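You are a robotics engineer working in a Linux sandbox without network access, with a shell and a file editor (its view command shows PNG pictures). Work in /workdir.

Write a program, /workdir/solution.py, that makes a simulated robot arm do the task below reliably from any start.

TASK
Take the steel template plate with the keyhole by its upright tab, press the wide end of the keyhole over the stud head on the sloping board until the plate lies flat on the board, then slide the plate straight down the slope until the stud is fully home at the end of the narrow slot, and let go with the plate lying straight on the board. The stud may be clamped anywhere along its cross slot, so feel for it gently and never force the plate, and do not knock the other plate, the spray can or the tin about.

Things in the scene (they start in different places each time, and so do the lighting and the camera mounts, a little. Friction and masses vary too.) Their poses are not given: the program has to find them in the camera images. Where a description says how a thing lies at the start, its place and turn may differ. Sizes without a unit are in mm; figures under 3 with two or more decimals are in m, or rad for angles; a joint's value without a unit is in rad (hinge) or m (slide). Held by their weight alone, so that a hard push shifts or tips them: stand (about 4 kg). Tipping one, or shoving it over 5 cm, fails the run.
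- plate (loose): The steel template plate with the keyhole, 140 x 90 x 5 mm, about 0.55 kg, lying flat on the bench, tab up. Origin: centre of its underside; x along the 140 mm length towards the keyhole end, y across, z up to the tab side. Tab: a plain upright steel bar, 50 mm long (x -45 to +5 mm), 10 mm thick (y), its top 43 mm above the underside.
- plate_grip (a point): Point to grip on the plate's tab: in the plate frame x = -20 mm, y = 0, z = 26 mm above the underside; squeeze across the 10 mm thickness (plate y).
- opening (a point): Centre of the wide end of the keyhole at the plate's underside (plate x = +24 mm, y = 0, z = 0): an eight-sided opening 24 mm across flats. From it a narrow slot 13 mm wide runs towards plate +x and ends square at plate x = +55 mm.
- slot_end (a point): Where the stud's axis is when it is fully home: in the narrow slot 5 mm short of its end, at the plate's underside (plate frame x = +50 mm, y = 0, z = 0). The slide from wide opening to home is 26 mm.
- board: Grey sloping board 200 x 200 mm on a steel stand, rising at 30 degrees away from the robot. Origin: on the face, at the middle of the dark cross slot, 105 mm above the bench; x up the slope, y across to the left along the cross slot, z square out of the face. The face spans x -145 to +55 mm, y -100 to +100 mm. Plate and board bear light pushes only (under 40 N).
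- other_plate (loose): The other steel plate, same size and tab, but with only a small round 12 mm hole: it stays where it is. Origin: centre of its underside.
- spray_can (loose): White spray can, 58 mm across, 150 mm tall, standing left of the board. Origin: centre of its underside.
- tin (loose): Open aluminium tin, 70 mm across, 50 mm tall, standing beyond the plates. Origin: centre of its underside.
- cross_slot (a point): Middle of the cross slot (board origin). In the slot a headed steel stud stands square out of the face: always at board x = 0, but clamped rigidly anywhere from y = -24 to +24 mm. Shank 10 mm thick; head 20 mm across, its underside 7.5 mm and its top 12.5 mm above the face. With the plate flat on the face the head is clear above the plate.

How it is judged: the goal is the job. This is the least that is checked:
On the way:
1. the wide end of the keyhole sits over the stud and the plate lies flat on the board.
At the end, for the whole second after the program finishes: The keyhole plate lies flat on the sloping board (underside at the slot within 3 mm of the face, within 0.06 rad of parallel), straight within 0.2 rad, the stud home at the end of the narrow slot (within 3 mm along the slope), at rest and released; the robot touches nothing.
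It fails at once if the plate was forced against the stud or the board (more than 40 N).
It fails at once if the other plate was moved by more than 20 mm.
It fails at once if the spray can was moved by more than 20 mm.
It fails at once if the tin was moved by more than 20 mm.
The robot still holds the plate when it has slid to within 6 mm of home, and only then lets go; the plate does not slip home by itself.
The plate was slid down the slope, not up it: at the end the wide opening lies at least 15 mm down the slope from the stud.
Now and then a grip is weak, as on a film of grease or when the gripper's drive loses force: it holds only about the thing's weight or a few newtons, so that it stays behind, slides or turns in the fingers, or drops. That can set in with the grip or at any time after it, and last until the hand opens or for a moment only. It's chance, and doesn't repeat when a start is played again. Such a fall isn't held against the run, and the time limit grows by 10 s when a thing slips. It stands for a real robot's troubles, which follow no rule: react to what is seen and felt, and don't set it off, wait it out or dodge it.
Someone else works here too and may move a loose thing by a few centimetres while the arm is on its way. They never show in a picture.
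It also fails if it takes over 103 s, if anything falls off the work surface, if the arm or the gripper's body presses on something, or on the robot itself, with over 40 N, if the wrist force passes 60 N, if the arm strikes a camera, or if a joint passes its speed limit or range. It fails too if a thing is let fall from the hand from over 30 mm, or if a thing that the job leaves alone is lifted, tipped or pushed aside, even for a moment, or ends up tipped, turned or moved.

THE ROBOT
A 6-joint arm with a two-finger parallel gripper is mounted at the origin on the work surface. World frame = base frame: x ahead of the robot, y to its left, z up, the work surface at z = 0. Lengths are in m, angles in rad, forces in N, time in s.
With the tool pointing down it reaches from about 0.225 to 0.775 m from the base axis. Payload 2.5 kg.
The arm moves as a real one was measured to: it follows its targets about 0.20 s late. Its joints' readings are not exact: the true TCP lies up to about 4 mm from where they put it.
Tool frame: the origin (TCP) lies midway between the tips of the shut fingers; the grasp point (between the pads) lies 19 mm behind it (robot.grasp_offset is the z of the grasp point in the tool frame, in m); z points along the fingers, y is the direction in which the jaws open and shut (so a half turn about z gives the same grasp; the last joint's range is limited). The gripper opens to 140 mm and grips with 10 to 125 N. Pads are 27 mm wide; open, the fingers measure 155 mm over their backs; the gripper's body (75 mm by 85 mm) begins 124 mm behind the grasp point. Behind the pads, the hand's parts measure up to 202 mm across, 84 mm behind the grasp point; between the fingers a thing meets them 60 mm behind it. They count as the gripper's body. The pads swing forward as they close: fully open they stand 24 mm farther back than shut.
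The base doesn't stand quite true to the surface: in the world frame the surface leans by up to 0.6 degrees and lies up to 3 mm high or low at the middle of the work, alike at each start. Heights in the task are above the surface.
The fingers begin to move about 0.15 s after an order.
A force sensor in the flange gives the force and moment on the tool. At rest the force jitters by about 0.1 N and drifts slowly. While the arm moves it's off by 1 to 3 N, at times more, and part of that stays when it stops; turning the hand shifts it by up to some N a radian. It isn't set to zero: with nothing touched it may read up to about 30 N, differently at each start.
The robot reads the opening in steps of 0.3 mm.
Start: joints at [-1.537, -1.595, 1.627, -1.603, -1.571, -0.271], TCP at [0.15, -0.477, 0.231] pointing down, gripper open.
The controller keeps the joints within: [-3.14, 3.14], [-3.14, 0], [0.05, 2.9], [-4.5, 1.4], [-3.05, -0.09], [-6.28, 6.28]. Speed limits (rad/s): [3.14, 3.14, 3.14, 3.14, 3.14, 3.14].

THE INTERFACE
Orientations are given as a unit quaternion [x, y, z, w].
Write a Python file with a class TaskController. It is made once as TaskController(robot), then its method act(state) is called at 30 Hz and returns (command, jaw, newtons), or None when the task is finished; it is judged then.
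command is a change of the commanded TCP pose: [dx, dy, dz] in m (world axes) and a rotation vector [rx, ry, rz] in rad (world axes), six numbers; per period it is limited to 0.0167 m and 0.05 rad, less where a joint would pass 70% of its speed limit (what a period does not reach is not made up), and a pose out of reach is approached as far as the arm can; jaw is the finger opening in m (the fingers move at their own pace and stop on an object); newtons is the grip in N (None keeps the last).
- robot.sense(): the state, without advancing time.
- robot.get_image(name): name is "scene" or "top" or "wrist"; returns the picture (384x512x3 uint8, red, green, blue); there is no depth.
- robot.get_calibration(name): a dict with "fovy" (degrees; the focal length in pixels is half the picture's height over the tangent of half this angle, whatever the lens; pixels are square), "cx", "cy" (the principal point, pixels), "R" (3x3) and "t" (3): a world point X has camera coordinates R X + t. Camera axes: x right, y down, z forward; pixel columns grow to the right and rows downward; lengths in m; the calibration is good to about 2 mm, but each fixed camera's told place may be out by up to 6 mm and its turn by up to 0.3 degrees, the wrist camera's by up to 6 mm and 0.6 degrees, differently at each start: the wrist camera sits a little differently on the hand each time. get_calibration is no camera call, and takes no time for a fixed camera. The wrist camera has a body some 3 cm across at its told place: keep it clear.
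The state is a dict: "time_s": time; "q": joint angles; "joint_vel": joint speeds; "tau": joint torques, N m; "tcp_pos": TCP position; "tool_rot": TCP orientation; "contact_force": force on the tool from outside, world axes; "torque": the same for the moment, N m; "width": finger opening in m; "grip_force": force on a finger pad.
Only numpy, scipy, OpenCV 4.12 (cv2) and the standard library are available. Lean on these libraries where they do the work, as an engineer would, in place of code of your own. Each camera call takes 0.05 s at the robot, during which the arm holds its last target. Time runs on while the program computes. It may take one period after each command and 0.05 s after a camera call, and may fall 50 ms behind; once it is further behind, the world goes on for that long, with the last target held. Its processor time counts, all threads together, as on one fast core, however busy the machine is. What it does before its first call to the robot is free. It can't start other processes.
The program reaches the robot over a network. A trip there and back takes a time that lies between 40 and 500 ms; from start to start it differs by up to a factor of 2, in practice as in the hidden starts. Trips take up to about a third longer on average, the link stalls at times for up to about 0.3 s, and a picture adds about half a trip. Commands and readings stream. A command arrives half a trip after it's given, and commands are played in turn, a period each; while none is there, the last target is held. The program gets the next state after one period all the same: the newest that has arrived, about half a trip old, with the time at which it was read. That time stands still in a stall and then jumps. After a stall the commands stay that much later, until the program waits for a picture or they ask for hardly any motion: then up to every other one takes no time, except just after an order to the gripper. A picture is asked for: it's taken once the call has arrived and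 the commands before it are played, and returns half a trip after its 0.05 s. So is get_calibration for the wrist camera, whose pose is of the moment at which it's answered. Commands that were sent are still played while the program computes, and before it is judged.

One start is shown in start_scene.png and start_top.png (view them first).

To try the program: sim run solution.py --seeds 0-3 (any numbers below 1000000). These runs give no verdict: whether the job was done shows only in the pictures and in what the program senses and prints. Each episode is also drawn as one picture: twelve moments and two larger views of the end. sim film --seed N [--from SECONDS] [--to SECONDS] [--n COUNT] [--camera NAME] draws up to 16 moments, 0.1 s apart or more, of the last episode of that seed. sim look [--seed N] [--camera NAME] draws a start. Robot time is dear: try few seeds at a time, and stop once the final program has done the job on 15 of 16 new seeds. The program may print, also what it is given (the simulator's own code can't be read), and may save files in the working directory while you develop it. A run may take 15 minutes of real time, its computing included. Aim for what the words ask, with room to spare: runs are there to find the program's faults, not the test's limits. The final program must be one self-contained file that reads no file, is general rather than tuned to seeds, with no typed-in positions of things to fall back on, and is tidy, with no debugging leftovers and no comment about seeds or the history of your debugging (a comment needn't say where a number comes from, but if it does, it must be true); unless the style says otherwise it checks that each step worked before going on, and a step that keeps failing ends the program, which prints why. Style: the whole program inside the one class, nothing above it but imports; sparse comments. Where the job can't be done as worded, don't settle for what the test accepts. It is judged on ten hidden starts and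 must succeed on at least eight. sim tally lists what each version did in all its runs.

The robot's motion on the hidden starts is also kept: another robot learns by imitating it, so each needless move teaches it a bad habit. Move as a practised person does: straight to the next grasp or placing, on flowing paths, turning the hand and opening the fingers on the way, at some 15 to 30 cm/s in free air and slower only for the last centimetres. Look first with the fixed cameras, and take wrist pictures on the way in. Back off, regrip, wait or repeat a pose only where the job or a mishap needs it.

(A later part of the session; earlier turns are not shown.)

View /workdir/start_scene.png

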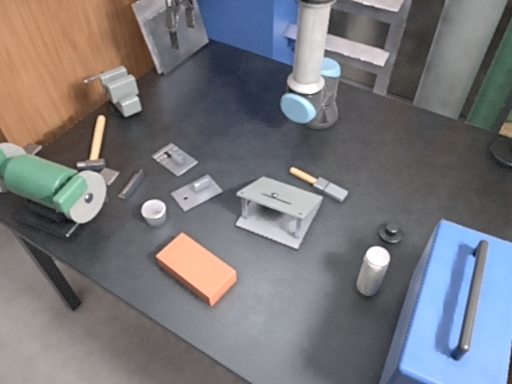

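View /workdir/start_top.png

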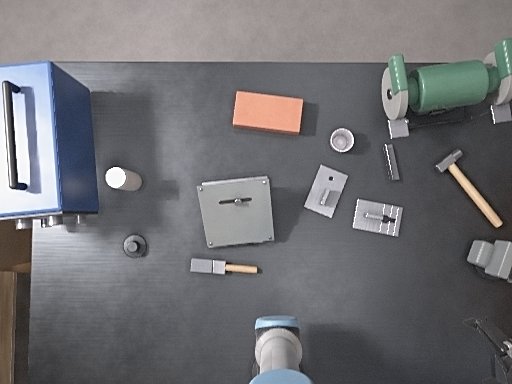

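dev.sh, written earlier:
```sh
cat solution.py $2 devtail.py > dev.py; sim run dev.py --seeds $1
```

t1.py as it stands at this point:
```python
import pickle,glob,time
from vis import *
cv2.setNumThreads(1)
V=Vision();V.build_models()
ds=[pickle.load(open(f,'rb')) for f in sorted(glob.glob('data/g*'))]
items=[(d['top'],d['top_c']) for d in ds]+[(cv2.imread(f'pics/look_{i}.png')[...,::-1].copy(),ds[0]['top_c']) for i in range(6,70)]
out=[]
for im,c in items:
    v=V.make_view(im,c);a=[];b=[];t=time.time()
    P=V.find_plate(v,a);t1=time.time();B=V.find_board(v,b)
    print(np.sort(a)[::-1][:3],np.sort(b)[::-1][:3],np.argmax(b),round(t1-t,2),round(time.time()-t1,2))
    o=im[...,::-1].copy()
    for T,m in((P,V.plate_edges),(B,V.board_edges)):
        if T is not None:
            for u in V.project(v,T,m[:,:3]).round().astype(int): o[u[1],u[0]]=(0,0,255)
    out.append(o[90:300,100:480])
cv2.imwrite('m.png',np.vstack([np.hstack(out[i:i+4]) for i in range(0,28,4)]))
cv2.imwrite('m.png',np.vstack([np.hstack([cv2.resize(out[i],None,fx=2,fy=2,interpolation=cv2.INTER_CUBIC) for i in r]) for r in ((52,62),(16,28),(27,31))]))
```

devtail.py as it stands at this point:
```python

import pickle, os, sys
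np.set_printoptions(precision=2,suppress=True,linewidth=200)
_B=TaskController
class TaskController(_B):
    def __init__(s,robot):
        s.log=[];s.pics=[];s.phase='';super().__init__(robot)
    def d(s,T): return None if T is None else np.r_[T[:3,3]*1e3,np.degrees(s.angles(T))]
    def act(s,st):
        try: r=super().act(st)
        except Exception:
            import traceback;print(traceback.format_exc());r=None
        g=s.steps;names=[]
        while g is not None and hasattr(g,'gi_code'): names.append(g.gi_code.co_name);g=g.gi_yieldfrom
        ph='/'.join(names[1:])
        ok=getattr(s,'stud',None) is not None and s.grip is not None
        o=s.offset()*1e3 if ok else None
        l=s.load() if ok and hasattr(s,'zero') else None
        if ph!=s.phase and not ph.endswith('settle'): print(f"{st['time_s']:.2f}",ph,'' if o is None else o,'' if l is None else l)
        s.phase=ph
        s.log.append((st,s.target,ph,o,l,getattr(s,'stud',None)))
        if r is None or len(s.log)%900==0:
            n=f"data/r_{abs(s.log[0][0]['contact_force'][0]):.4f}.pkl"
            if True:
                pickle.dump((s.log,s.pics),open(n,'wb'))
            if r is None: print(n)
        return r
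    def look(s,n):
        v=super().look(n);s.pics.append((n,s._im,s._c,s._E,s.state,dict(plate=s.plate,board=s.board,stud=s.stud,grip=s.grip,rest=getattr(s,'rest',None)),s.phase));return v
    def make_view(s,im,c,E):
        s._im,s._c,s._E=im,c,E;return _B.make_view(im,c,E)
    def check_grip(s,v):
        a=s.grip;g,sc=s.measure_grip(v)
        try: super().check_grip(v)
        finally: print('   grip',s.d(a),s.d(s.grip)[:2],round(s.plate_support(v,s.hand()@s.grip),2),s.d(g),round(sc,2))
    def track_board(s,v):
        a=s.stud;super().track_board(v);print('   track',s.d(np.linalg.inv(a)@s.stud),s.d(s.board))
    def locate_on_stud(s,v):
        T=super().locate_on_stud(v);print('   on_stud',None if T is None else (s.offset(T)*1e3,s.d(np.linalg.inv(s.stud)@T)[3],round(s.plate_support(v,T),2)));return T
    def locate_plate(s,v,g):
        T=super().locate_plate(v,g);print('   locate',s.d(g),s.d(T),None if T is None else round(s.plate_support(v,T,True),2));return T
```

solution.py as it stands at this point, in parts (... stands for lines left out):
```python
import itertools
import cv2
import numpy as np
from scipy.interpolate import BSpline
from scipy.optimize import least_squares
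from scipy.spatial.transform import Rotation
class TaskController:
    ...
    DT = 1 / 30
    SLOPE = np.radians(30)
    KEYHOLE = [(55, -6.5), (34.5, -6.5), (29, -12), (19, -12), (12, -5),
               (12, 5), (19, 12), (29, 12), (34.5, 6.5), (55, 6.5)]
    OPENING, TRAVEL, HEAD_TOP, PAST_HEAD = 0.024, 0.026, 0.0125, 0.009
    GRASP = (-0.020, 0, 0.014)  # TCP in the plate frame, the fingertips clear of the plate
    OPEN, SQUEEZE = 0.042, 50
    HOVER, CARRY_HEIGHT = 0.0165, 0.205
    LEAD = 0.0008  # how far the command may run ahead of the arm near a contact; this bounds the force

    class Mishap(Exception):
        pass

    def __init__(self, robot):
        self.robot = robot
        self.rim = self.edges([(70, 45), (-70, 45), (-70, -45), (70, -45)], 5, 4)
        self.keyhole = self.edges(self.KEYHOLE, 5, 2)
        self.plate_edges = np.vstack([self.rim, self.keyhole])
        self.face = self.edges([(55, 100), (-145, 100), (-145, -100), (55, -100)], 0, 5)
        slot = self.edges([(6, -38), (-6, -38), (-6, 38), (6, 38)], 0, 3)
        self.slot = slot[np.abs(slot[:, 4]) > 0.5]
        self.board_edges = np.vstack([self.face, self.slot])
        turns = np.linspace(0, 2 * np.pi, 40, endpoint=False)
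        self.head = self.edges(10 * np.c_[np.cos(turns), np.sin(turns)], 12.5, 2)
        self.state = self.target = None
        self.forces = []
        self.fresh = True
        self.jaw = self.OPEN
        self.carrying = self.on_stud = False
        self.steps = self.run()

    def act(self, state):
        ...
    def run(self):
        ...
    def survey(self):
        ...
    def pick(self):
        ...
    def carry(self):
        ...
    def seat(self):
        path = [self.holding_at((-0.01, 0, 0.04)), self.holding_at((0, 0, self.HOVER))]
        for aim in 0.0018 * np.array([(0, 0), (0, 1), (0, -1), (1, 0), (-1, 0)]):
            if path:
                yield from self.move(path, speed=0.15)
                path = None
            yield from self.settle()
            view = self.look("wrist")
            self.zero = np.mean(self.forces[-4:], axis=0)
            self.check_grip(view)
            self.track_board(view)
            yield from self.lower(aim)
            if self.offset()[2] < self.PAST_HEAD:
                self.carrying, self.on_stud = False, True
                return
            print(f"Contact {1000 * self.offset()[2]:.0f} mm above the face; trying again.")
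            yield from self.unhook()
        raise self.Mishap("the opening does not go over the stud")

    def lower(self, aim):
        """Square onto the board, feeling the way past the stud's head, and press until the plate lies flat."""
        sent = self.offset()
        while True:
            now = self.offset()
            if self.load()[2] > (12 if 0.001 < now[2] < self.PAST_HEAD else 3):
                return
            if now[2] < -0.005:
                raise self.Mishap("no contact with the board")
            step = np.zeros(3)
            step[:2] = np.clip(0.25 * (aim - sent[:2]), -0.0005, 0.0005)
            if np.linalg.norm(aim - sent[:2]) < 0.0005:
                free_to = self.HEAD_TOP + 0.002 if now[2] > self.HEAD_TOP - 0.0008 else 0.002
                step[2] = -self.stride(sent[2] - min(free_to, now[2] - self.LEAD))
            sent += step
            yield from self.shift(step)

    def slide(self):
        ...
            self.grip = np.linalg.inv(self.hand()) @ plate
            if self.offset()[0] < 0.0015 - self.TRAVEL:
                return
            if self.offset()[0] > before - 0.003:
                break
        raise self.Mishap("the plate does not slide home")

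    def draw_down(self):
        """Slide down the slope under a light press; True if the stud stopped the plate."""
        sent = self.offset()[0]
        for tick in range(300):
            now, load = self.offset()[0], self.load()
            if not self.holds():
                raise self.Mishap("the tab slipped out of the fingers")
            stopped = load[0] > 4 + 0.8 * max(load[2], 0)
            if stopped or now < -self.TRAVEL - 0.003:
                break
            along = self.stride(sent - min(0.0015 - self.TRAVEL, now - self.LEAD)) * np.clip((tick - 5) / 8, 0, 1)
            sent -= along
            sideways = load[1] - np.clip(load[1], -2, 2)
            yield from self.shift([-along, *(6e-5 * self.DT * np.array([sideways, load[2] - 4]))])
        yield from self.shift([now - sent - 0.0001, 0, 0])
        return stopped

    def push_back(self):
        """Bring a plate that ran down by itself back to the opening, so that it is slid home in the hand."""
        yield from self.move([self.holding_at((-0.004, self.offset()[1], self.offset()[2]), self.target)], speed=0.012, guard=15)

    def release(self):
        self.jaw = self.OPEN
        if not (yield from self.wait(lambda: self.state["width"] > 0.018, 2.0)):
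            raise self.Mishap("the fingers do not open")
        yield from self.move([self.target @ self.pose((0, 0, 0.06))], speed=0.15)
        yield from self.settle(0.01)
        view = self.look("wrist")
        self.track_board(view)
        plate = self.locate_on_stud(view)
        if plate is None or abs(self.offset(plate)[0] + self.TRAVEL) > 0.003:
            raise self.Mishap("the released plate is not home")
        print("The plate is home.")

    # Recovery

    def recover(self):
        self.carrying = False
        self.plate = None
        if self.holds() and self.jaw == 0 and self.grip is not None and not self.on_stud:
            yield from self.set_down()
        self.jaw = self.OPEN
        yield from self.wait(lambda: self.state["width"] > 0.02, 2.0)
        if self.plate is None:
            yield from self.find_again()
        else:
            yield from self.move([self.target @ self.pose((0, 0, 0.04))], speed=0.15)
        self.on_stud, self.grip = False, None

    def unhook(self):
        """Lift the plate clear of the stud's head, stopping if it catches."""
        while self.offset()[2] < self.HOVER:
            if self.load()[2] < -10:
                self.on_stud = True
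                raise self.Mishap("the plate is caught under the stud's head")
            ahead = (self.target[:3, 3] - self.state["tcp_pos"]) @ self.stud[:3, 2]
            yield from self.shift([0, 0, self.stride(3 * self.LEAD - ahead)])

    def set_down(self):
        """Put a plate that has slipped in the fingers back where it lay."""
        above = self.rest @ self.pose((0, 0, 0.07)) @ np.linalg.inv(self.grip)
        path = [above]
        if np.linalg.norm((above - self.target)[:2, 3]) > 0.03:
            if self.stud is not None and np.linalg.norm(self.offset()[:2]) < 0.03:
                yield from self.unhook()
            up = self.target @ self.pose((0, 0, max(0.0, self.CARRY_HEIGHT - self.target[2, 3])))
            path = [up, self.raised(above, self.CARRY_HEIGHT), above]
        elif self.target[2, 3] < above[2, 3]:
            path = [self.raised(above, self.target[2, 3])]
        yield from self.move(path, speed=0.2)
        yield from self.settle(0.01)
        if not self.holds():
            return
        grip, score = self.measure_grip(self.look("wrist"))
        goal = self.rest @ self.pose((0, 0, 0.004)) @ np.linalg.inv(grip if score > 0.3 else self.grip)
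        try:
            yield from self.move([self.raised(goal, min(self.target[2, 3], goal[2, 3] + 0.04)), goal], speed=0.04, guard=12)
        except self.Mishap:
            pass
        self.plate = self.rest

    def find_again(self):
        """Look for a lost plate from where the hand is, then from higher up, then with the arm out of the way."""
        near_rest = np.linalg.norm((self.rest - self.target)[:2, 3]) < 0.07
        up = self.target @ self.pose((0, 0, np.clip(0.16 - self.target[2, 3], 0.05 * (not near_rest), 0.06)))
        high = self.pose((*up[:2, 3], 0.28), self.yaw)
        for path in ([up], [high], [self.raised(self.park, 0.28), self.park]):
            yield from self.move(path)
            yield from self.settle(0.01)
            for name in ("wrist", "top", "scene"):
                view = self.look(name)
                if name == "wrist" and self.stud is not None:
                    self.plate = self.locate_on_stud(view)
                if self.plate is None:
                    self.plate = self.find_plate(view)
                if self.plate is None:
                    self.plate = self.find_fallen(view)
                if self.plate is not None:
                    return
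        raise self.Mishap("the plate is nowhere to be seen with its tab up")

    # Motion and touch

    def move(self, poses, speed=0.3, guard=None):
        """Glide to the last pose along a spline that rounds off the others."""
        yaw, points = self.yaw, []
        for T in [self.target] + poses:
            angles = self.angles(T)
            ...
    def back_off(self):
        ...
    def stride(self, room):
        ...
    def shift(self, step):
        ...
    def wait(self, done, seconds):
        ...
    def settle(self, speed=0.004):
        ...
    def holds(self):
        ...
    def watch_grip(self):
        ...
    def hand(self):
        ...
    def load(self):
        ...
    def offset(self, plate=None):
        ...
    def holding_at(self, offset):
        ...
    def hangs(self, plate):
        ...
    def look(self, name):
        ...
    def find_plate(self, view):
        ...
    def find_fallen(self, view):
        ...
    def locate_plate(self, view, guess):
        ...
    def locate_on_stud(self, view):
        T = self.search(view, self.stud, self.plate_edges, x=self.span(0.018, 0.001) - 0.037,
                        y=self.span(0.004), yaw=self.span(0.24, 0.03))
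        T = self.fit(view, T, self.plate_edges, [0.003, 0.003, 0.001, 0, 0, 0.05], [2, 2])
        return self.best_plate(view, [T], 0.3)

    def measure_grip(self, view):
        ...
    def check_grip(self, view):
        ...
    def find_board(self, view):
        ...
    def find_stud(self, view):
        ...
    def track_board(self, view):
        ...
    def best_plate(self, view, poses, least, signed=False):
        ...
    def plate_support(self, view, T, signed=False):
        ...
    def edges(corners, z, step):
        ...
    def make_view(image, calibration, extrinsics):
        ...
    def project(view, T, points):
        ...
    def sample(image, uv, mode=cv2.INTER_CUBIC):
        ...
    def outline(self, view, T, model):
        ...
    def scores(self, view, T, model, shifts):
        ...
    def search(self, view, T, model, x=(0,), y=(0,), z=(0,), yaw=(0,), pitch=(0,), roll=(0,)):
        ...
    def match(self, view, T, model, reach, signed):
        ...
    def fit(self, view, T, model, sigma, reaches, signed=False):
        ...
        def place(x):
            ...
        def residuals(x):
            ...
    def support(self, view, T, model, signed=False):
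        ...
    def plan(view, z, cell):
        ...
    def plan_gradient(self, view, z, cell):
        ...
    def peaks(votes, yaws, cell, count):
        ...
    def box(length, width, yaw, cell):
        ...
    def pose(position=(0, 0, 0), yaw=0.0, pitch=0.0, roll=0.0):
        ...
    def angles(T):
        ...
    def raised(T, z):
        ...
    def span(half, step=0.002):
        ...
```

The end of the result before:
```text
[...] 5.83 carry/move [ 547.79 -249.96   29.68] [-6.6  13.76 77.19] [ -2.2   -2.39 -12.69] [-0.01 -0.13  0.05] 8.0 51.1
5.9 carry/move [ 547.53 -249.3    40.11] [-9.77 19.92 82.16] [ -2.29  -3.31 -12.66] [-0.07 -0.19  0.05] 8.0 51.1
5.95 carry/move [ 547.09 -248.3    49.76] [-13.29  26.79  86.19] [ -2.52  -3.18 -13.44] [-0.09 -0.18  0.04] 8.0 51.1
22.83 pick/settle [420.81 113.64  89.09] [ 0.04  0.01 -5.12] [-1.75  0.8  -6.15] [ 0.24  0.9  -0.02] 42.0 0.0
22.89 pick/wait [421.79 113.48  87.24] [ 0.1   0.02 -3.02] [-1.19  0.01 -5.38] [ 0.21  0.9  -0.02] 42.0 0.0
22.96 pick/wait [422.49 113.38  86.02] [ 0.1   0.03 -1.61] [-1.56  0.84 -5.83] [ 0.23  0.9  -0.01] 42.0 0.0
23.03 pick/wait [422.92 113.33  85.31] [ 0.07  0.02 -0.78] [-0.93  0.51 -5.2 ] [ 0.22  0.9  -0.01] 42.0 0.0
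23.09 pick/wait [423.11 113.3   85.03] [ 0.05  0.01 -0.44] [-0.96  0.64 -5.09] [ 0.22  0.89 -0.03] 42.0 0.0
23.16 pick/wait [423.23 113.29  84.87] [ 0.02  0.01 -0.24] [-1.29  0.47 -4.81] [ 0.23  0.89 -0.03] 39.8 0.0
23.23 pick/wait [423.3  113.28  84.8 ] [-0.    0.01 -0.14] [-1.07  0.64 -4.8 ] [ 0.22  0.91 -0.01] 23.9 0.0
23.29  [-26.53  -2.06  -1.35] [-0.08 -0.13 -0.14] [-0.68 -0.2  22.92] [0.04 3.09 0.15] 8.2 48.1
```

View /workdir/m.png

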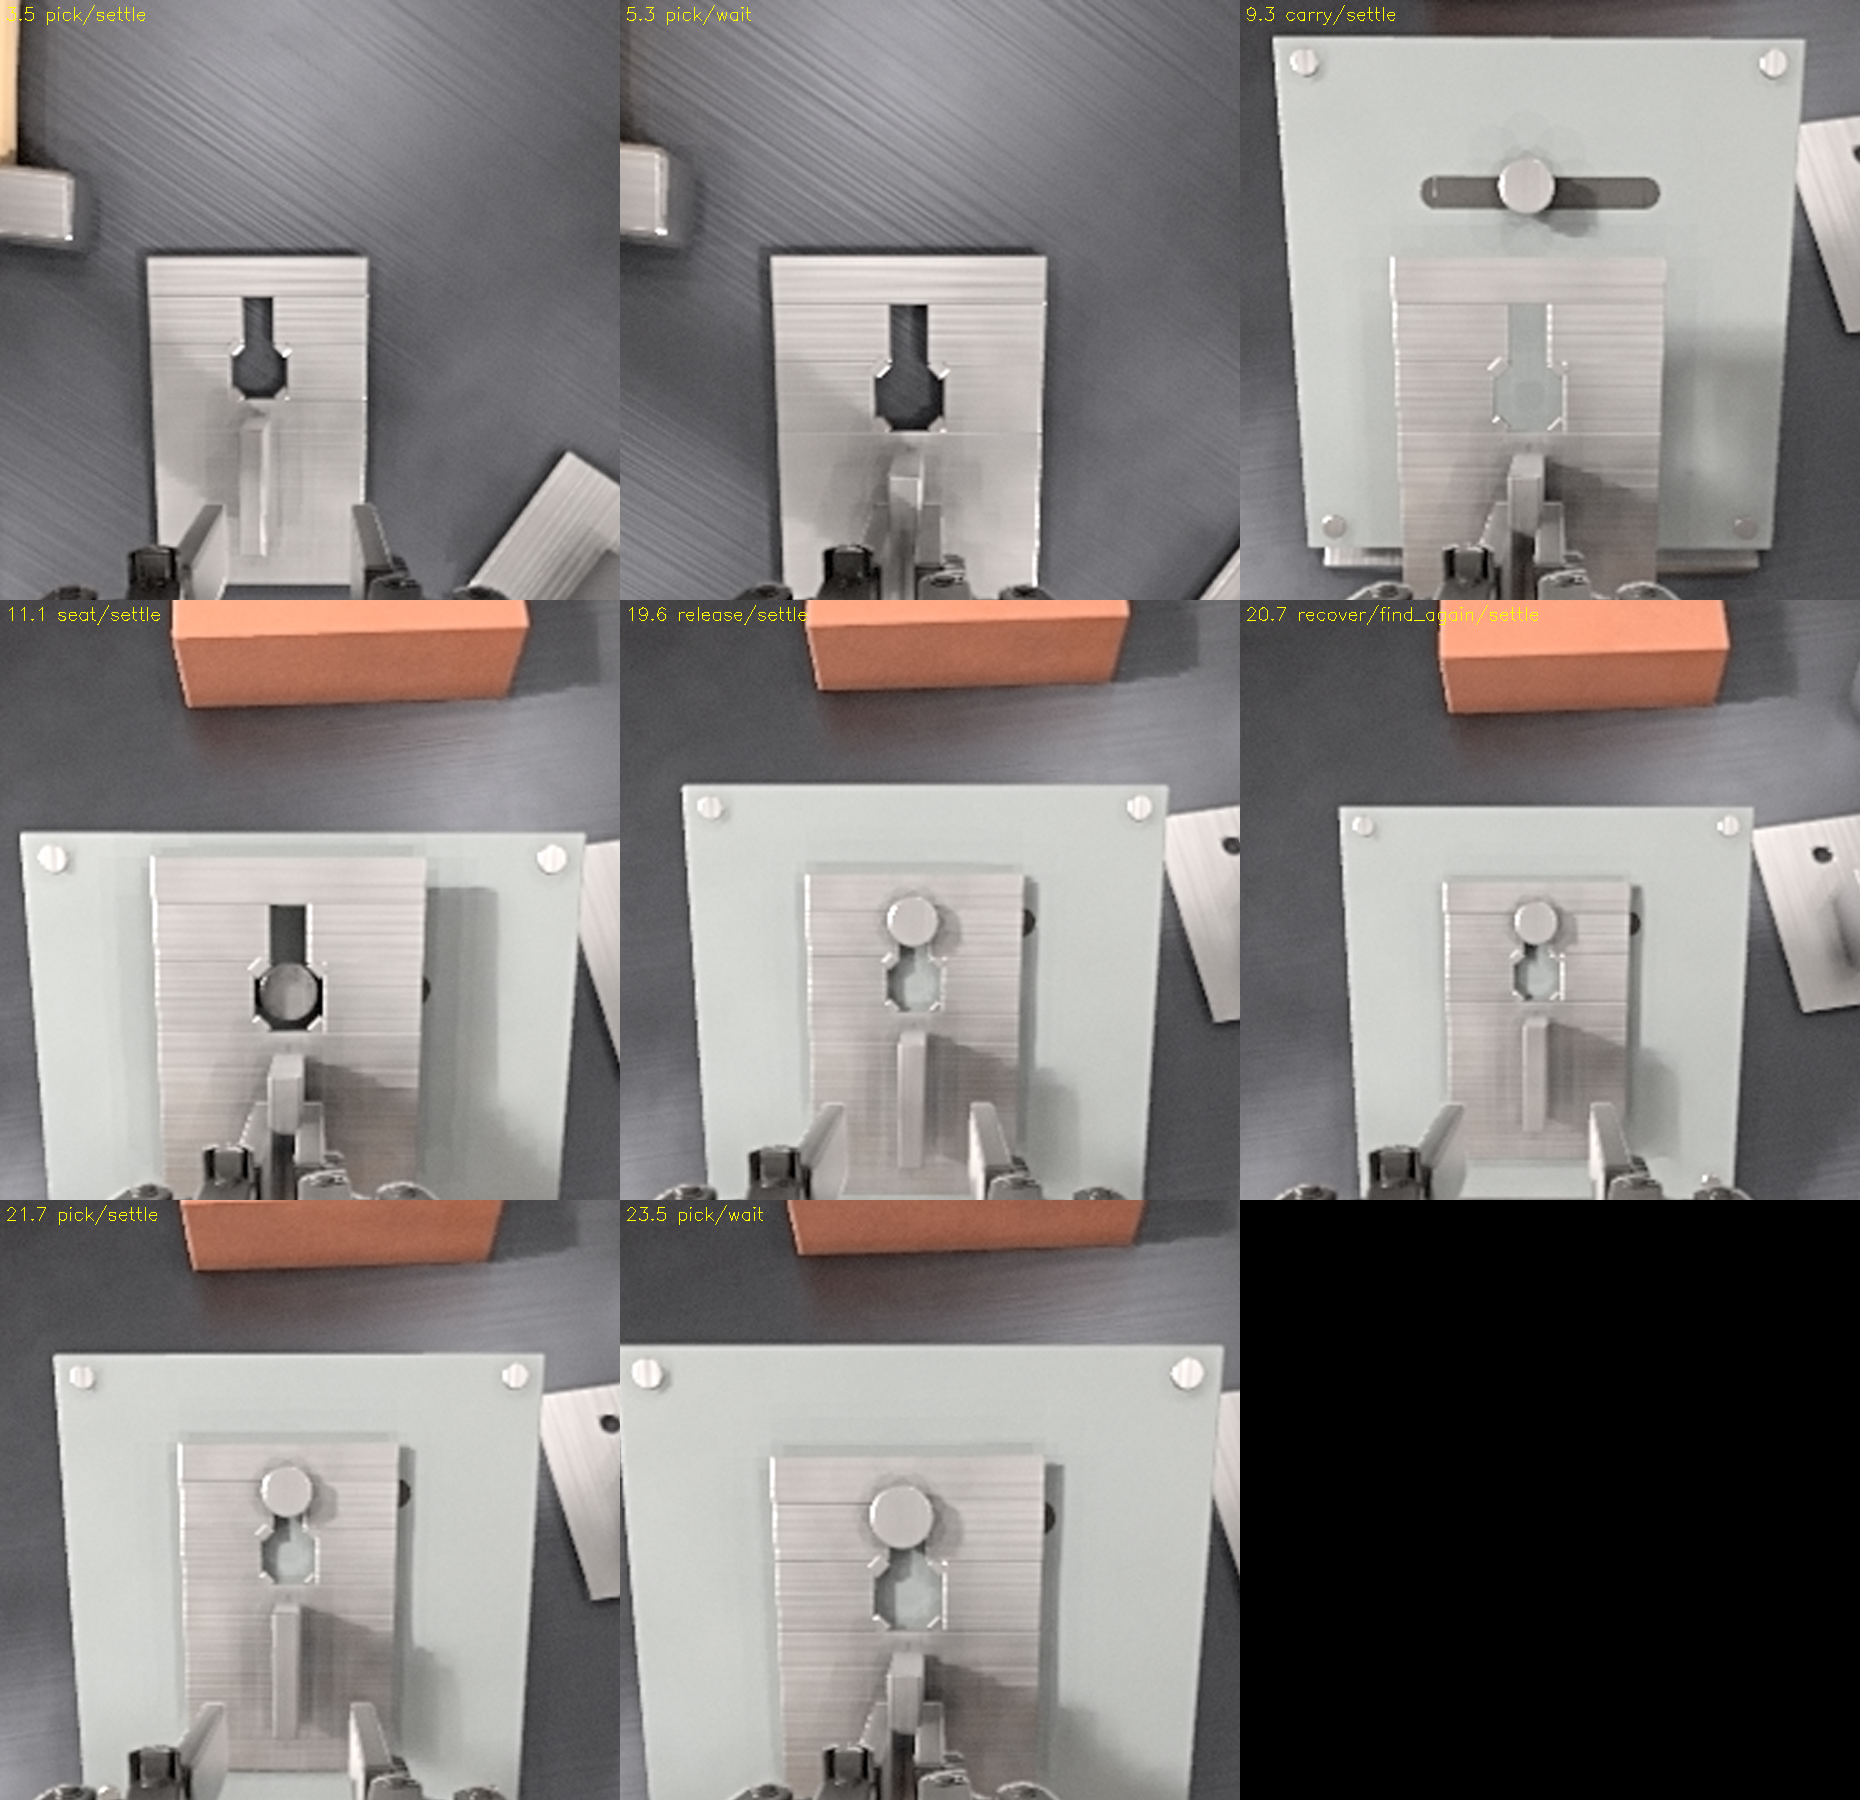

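```bash
cd /workdir; cat > t3.py <<'E'
import pickle,glob,time,cv2,numpy as np
from solution import *
np.set_printoptions(precision=2,suppress=True,linewidth=250)
V=TaskController(None)
import sys
octa=V.edges(V.KEYHOLE,5,1);octa=octa[octa[:,0]<.036]
rim=V.rim
for f in glob.glob('data/r_*'):
  log,pics=pickle.load(open(f,'rb'))
  for n,im,c,E,st,o,ph in pics:
    if n!='wrist' or not ph.startswith('release'):continue
    V.state=st;v=V.make_view(im,c,E);v['last_row']=V.project(v,V.hand(),np.zeros((1,3)))[0,1]
    V.__dict__.update(o);V.track_board(v)
    x=np.arange(-.054,-.030,.001);sh=np.c_[x,0*x,0*x]
    print(f,ph)
    for m in (octa,rim,V.keyhole): print(V.scores(v,V.stud,m,sh))
E
python3 t3.py
```

```text
data/r_0.1825.pkl release/settle
[0.53 0.59 0.63 0.67 0.72 0.68 0.61 0.57 0.57 0.52 0.47 0.41 0.36 0.3  0.23 0.19 0.16 0.17 0.22 0.27 0.31 0.33 0.34 0.37]
[0.58 0.58 0.67 0.73 0.71 0.63 0.62 0.7  0.74 0.71 0.61 0.55 0.53 0.54 0.53 0.53 0.54 0.54 0.53 0.52 0.51 0.52 0.52 0.51]
[0.45 0.49 0.5  0.51 0.53 0.52 0.49 0.5  0.52 0.48 0.42 0.4  0.39 0.35 0.3  0.25 0.21 0.24 0.29 0.31 0.29 0.28 0.31 0.33]
data/r_2.0650.pkl release/settle
[0.5  0.55 0.57 0.64 0.75 0.77 0.7  0.64 0.57 0.51 0.48 0.42 0.35 0.31 0.25 0.19 0.15 0.13 0.15 0.19 0.25 0.29 0.32 0.34]
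[0.53 0.55 0.68 0.77 0.77 0.73 0.55 0.68 0.71 0.66 0.57 0.52 0.51 0.5  0.5  0.5  0.51 0.5  0.49 0.49 0.48 0.48 0.48 0.48]
[0.42 0.45 0.47 0.49 0.55 0.56 0.54 0.54 0.52 0.49 0.4  0.39 0.37 0.35 0.3  0.25 0.2  0.22 0.27 0.29 0.31 0.26 0.31 0.31]
```

```bash
cd /workdir; python3 - <<'E'
s=open('solution.py').read()
def rep(a,b):
    global s
    assert a in s,a
    s=s.replace(a,b)
def block(a,b,t):
    global s
    i=s.index('    def '+a); j=s.index(b,i); s=s[:i]+t+s[j:]
rep("        self.plate_edges = np.vstack([self.rim, self.keyhole])\n","""        self.plate_edges = np.vstack([self.rim, self.keyhole])
        octagon = self.edges(self.KEYHOLE, 5, 1)
        self.hung_edges = np.vstack([self.rim[::2], octagon[octagon[:, 0] < 0.036]])
""")
rep("""self.stud, self.plate_edges, x=self.span(0.018""","""self.stud, self.hung_edges, x=self.span(0.018""")
rep("self.fit(view, T, self.plate_edges, [0.003, 0.003, 0.001, 0, 0, 0.05]","self.fit(view, T, self.hung_edges, [0.003, 0.003, 0.001, 0, 0, 0.05]")
rep("""            if self.load()[2] > (12 if 0.001 < now[2] < self.PAST_HEAD else 3):""","""            if self.load()[2] > (12 if 0.002 < now[2] < self.PAST_HEAD else 3):""")
rep("self.HEAD_TOP + 0.002 if now[2] > self.HEAD_TOP - 0.0008 else 0.002","0.0022 + (self.HEAD_TOP if now[2] > self.HEAD_TOP - 0.0003 else 0)")
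rep("""        path = [self.holding_at((-0.01, 0, 0.04)), self.holding_at((0, 0, self.HOVER))]
        for aim in 0.0018 * np.array([(0, 0), (0, 1), (0, -1), (1, 0), (-1, 0)]):
            if path:
                yield from self.move(path, speed=0.15)
                path = None
""","""        sag = self.pose(self.target[:3, 3] - self.state["tcp_pos"])
        yield from self.move([sag @ self.holding_at(p) for p in ((-0.01, 0, 0.04), (0, 0, self.HOVER))], speed=0.18)
        for aim in 0.0018 * np.array([(0, 0), (0, 1), (0, -1), (1, 0), (-1, 0)]):
""")
block('draw_down','    def release','''    def draw_down(self):
        """Slide down the slope; True if the stud stopped the plate."""
        sent = self.offset()[0]
        for tick in range(300):
            now, load = self.offset()[0], self.load()
            stopped = load[0] > 4 + 0.8 * max(load[2], 0)
            if stopped or now < -self.TRAVEL - 0.003:
                break
            step = self.stride(sent - min(0.0012 - self.TRAVEL, now - self.LEAD)) * np.clip((tick - 3) / 8, 0, 1)
            sent -= step
            yield from self.skim(-step)
        yield from self.shift([now - sent, 0, 0])
        return stopped

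    def push_back(self):
        """Bring a plate that ran down by itself back to the opening, so that it is slid home in the hand."""
        for _ in range(int(-self.offset()[0] / 0.0004) - 4):
            if self.load()[0] < -15:
                break
            yield from self.skim(0.0004)
        yield from self.settle()

    def skim(self, along):
        """One step along the slope, keeping a light press on the face and giving way sideways."""
        if not self.holds():
            raise self.Mishap("the tab slipped out of the fingers")
        _, side, press = self.load()
        give = 6e-5 * self.DT * self.fresh
        yield from self.shift([along, give * (side - np.clip(side, -2, 2)), give * (press - 4)])

''')
block('recover','    def unhook','''    def recover(self):
        self.carrying = False
        if self.holds() and self.jaw == 0 and self.grip is not None and not self.on_stud:
            yield from self.set_down()
        self.jaw = self.OPEN
        yield from self.wait(lambda: self.state["width"] > 0.02, 2.0)
        if self.plate is not None and np.linalg.norm((self.rest - self.target)[:2, 3]) < 0.07:
            self.plate = self.rest
        else:
            yield from self.find_again()
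        self.on_stud, self.grip = False, None

''')
rep("            pass\n        self.plate = self.rest\n","            pass\n")
block('find_again','    # Motion and touch','''    def find_again(self):
        """Look for a lost plate from above the hand's place, then with the arm out of the way."""
        up = self.target @ self.pose((0, 0, np.clip(0.22 - self.target[2, 3], 0, 0.07)))
        high = self.pose((*up[:2, 3], 0.24), self.yaw) @ self.pose((-0.05, 0, 0))
        paths = [[up, high], [self.raised(self.park, 0.24), self.park]]
        if self.stud is not None and np.linalg.norm((self.stud - self.target)[:3, 3]) < 0.1:
            paths = [[up], [high], paths[1]]
        for path in paths:
            yield from self.move(path)
            yield from self.settle(0.01)
            for name in ("wrist", "top"):
                view = self.look(name)
                finders = [self.find_plate, self.find_fallen]
                if name == "wrist" and self.stud is not None:
                    finders.insert(0, self.locate_on_stud)
                for find in finders:
                    self.plate = find(view)
                    if self.plate is not None:
                        return
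        raise self.Mishap("the plate is nowhere to be seen with its tab up")

''')
open('solution.py','w').write(s)
E
cat > t4.py <<'E'
import pickle,glob,time,cv2,numpy as np
from solution import *
np.set_printoptions(precision=0,suppress=True,linewidth=250)
V=TaskController(None)
d0=pickle.load(open(sorted(glob.glob('data/g*'))[0],'rb'));c=d0['top_c']
L=[]
for i in range(6,70):
    v=V.make_view(cv2.imread(f'pics/look_{i}.png')[...,::-1].copy(),c,np.c_[c['R'],c['t']]);P=V.find_plate(v);B=V.find_board(v)
    if P is None or B is None: print('miss',i,P is None,B is None);continue
    L.append((P,B))
pts=V.rim[:,:3]*[1,1,0]
for h in(.17,.19,.205):
  cl=[];T=[];low=[]
  for P,B in L:
    V.forces=[np.zeros(3)];V.target=P@V.pose(V.GRASP);y=V.angles(P)[0];o=y+2*np.pi*np.arange(-1,2);V.yaw=o[np.argmin(abs(o+1.27)+.9*abs(o))]
    g=np.linalg.inv(V.pose(V.GRASP));goal=B@V.pose((-.105,0,.05))@V.pose(V.GRASP)
    path=list(V.move([V.raised(V.target,h),V.raised(goal,h),goal]));m=1;lo=1;w0=None
    for H in path:
        w=pts@(H@g)[:3,:3].T+(H@g)[:3,3];b=(w-B[:3,3])@B[:3,:3]
        w0=w if w0 is None else w0
        m=min(m,np.linalg.norm(np.maximum(0,np.c_[abs(b[:,0]+.045)-.1,abs(b[:,1])-.1,b[:,2]]),axis=1).min())
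        if w[:,2].min()<.055 and H[2,2]>.95: lo=np.linalg.norm((w-w0)[:,:2],axis=1).max()
    cl.append(m*1e3);T.append(len(path)/30);low.append(lo*1e3)
  print(h,np.sort(cl)[:8],np.max(low),np.mean(T))
E
python3 t4.py
```

```text
0.17 [24. 24. 26. 32. 35. 36. 40. 47.] 15.737591757170918 2.844270833333333
0.19 [38. 40. 42. 47. 49. 50. 50. 50.] 12.6303442521835 2.928125
0.205 [46. 50. 50. 50. 50. 50. 50. 50.] 10.284404970431927 2.99375
```

```bash
cd /workdir; sed -i 's/0.0165, 0.205/0.0165, 0.19/' solution.py; sed -i "s/if ph!=s.phase and not ph.endswith('settle'):/if ph!=s.phase and not ph.endswith(('settle','wait')):/" devtail.py; sh dev.sh 4-9
```

```text
seed 4: ran (21.04 s, 0.44 s of it while the program computed)
  peaks (forces smoothed over 0.04 s; joint_speed as a share of its limit): {'wrist_N': 7.68, 'joint_speed': 0.36}
  printed:
    0.00 pick/move  
       locate [ 454.01 -183.9    -1.12   14.3     0.      0.  ] [ 463.1  -185.25    0.51   14.88    0.      0.  ] 0.97
    3.10 pick/move  
    5.06 carry/move  
       grip [ 19.96  -0.51 -14.21   0.22   0.01   0.07] [20.01 -0.27] 0.68 [ 19.65  -0.14 -14.85   0.22   2.48   0.07] 0.78
    8.42 seat/move [-88.29  -7.36  51.22] [ 0.05 -0.03 -0.01]
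       grip [ 20.01  -0.27 -14.21   0.22   0.01   0.07] [19.85 -0.44] 0.85 [ 19.56  -0.45 -14.23   0.22   2.02   0.07] 0.86
       track [ 0.4  -0.8   0.08 -0.02  0.01  0.  ] [576.35 295.51 106.73  -9.08 -29.82   0.12]
    10.13 seat/lower/shift [-0.73  0.69 16.22] [-0.   -0.04  0.05]
    13.32 slide/draw_down/skim/shift [0.16 0.09 1.4 ] [0.03 0.08 3.33]
    18.04 slide/draw_down/shift [-26.61   0.16   1.42] [5.18 0.56 1.22]
    18.38 release/move [-26.2    0.16   1.39] [ 3.35 -0.42  4.37]
       track [-0.52  0.33  0.31  0.01  0.01  0.01] [575.8  295.94 106.74  -9.07 -29.8    0.12]
       on_stud (array([-26.11,   0.08,   0.04]), np.float64(0.272227078986569), np.float64(0.54))
    The plate is home.
    19.51  [-25.23  -0.03  61.08] [ 3.13 -0.16  4.93]
    data/r_5.3633.pkl
seed 5: ran (22.15 s, 0.42 s of it while the program computed)
  peaks (forces smoothed over 0.04 s; joint_speed as a share of its limit): {'wrist_N': 11.22, 'joint_speed': 0.4}
  printed:
    0.00 pick/move  
       locate [588.92 -36.02   3.35 178.98   0.     0.  ] [588.45 -33.46   1.81 179.25   0.     0.  ] 0.97
    4.33 pick/move  
    6.28 carry/move  
       grip [ 20.14  -2.73 -12.87  -0.21   0.05  -0.  ] [20.04 -2.58] 0.89 [ 19.94  -2.49 -15.54  -0.21   0.43  -0.  ] 0.95
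    10.34 seat/move [-90.72  23.05  49.69] [0.12 0.26 0.09]
       grip [ 20.04  -2.58 -12.87  -0.21   0.05  -0.  ] [19.96 -2.62] 0.95 [ 19.99  -2.54 -15.07  -0.21   0.62  -0.  ] 0.97
       track [ 0.09  0.03 -0.97 -0.14  0.01 -0.01] [611.48 148.28 109.54  -4.4  -30.29   0.19]
    12.24 seat/lower/shift [-0.27 -0.03 17.29] [-0.2   0.11  0.1 ]
    15.43 slide/draw_down/skim/shift [0.65 0.16 2.85] [-1.83 -0.45 14.12]
    18.90 slide/draw_down/shift [-26.52   0.08   3.32] [5.96 0.48 2.13]
    19.32 release/move [-26.34   0.01   3.21] [3.05 0.38 4.61]
       track [ 0.18 -0.05  0.15 -0.06  0.01  0.01] [611.58 148.23 109.77  -4.47 -30.29   0.23]
       on_stud (array([-26.52,   0.35,  -0.04]), np.float64(0.06822675668033824), np.float64(0.66))
    The plate is home.
    20.51  [-26.37   0.05  63.  ] [3.28 0.03 4.35]
    data/r_0.7872.pkl
seed 6: ran (21.99 s, 0.44 s of it while the program computed)
  peaks (forces smoothed over 0.04 s; joint_speed as a share of its limit): {'wrist_N': 8.47, 'joint_speed': 0.27}
  printed:
    0.00 pick/move  
       locate [ 459.36 -295.17    3.02  -56.68    0.      0.  ] [ 461.06 -293.98    4.53  -56.69    0.      0.  ] 0.74
    2.98 pick/move  
    4.83 carry/move  
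       grip [ 20.25  -2.32 -10.1    0.09   0.07   0.15] [20.11 -2.16] 1.0 [ 20.01  -2.15 -10.16   0.09   0.48   0.15] 1.0
    8.45 seat/move [-86.68 -25.69  43.34] [0.16 0.04 0.15]
       grip [ 20.11  -2.16 -10.1    0.09   0.07   0.15] [20.06 -2.22] 0.96 [ 20.04  -2.22 -10.23   0.09   0.28   0.15] 1.0
       track [ 0.08 -0.65 -0.11  0.04  0.01 -0.  ] [582.01 267.14 113.46  -1.61 -29.86   0.42]
    10.26 seat/lower/shift [-0.23  0.61 16.41] [ 0.04  0.01 -0.21]
    14.27 slide/draw_down/skim/shift [0.26 0.11 0.58] [-0.74 -0.45  3.31]
    18.77 slide/draw_down/shift [-26.37   0.12   0.65] [4.57 0.69 0.56]
    19.14 release/move [-25.95   0.12   0.62] [2.97 0.04 4.08]
       track [-0.39  0.42  0.29 -0.07  0.01  0.  ] [581.51 267.57 113.5   -1.69 -29.85   0.46]
       on_stud (array([-26.15,   0.24,  -0.07]), np.float64(-0.12238911785080171), np.float64(0.7))
    The plate is home.
    20.38  [-25.27  -0.15  60.37] [2.63 0.05 4.57]
    data/r_2.0158.pkl
seed 7: ran (22.35 s, 0.44 s of it while the program computed)
  peaks (forces smoothed over 0.04 s; joint_speed as a share of its limit): {'wrist_N': 6.43, 'joint_speed': 0.33}
  printed:
    0.00 pick/move  
       locate [ 533.23 -306.03    2.98   12.91    0.      0.  ] [ 535.1  -305.17    3.44   12.99    0.      0.  ] 0.86
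    3.34 pick/move  
    5.29 carry/move  
       grip [ 20.14   0.78 -11.49   0.22   0.     0.06] [20.01  0.81] 0.86 [ 20.05   0.88 -13.26   0.22  -0.48   0.06] 0.97
    8.62 seat/move [-86.4    4.82  45.24] [ 0.04  0.24 -0.02]
       grip [ 20.01   0.81 -11.49   0.22   0.     0.06] [19.91  0.74] 0.61 [ 19.9    0.75 -11.98   0.22   0.28   0.06] 0.72
       track [ 0.08 -0.75 -0.01  0.04  0.   -0.  ] [548.35 114.8  110.47  -5.18 -29.66   0.02]
    10.44 seat/lower/shift [-0.26  0.69 16.38] [-0.15  0.17  0.08]
    14.26 slide/draw_down/skim/shift [0.24 0.04 1.64] [-0.51 -0.35  3.14]
    19.11 slide/draw_down/shift [-26.69   0.04   1.37] [4.9  0.12 0.85]
    19.51 release/move [-26.36  -0.     1.24] [2.9  0.27 3.69]
       track [-0.47  0.25  0.27  0.    0.   -0.  ] [547.83 115.1  110.47  -5.18 -29.65   0.01]
       on_stud (array([-26.1 ,   0.09,   0.11]), np.float64(0.016096707728594128), np.float64(0.64))
    The plate is home.
    20.72  [-25.57  -0.18  60.94] [ 2.66 -0.08  4.12]
    data/r_1.2239.pkl
seed 8: ran (21.75 s, 0.4 s of it while the program computed)
  peaks (forces smoothed over 0.04 s; joint_speed as a share of its limit): {'wrist_N': 7.89, 'joint_speed': 0.36}; upsets: ['plate was moved 16 mm at 2.7 s']
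  printed:
    0.00 pick/move  
       locate [ 471.15 -100.33    4.25  -30.63    0.      0.  ] [481.45 -83.79   3.63 -30.69   0.     0.  ] 0.63
    3.42 pick/move  
    5.40 carry/move  
       grip [ 19.92   0.74 -11.3   -0.37   0.07   0.  ] [19.76  0.87] 0.87 [ 19.73   0.89 -12.41  -0.37  -0.55   0.  ] 0.89
    8.19 seat/move [-82.95 -21.63  46.18] [ 0.07 -0.14  0.04]
       grip [ 19.76   0.87 -11.3   -0.37   0.07   0.  ] [19.69  0.83] 0.8 [ 19.7    0.83 -12.02  -0.37  -0.47   0.  ] 0.8
       track [-0.25  0.42  0.03 -0.08 -0.01  0.  ] [615.89 173.96 110.29   8.5  -29.85   0.47]
    9.99 seat/lower/shift [ 0.06 -0.51 16.26] [-0.18 -0.01 -0.03]
    13.69 slide/draw_down/skim/shift [0.28 0.01 1.41] [-0.5   0.13  3.02]
    18.57 slide/draw_down/shift [-26.66  -0.02   1.22] [4.65 0.35 0.68]
    18.97 release/move [-26.14   0.     1.2 ] [3.29 0.22 5.02]
       track [-0.24 -0.18  0.25  0.07 -0.01 -0.01] [615.6  173.73 110.4    8.58 -29.85   0.43]
       on_stud (array([-25.92,   0.05,   0.03]), np.float64(0.0824582046852927), np.float64(0.64))
    The plate is home.
    20.13  [-25.57   0.18  60.94] [ 3.1  -0.16  5.28]
    data/r_0.1843.pkl
seed 9: ran (23.03 s, 0.41 s of it while the program computed)
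  peaks (forces smoothed over 0.04 s; joint_speed as a share of its limit): {'wrist_N': 14.24, 'joint_speed': 0.55}; upsets: ['plate was moved 22 mm at 3.4 s']
  printed:
    0.00 pick/move  
       locate [ 556.32 -289.35    1.36  136.55    0.      0.  ] [ 535.55 -299.51    3.21  136.94    0.      0.  ] 0.82
    4.46 pick/move  
    6.43 carry/move  
       grip [ 19.79  -3.55 -11.09  -0.02   0.03  -0.05] [19.75 -3.26] 0.98 [ 19.84  -3.23 -13.29  -0.02  -1.    -0.05] 1.0
    10.33 seat/move [-80.18  -5.4   42.34] [-0.04 -0.06 -0.13]
       grip [ 19.75  -3.26 -11.09  -0.02   0.03  -0.05] [19.73 -3.33] 1.0 [ 19.83  -3.31 -12.8   -0.02  -0.77  -0.05] 1.0
       track [ 0.06 -0.18 -1.55 -0.1   0.01  0.  ] [527.45 135.24 111.57   8.63 -30.73   0.34]
    12.07 seat/lower/shift [-0.18  0.08 17.89] [-0.03  0.12 -0.05]
    15.28 slide/draw_down/skim/shift [ 0.34 -0.    2.57] [-1.51  1.35 13.98]
    19.82 slide/draw_down/shift [-26.77  -0.07   3.49] [6.09 0.78 2.49]
    20.23 release/move [-26.46  -0.06   3.37] [3.25 0.6  4.29]
       track [ 0.58  0.04  0.43  0.06 -0.    0.01] [527.73 135.32 112.24   8.7  -30.73   0.31]
       on_stud (array([-26.63,  -0.18,   0.19]), np.float64(-0.08735987174877657), np.float64(0.66))
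    The plate is home.
    21.43  [-26.81  -0.12  62.88] [2.9  0.8  4.49]
    data/r_2.1510.pkl
seed 4 drawn, picture: /workdir/pics/film_17_4.png
seed 5 drawn, picture: /workdir/pics/film_17_5.png
seed 6 drawn, picture: /workdir/pics/film_17_6.png
seed 7 drawn, picture: /workdir/pics/film_17_7.png
seed 8 drawn, picture: /workdir/pics/film_17_8.png
seed 9 drawn, picture: /workdir/pics/film_17_9.png
6 run
```

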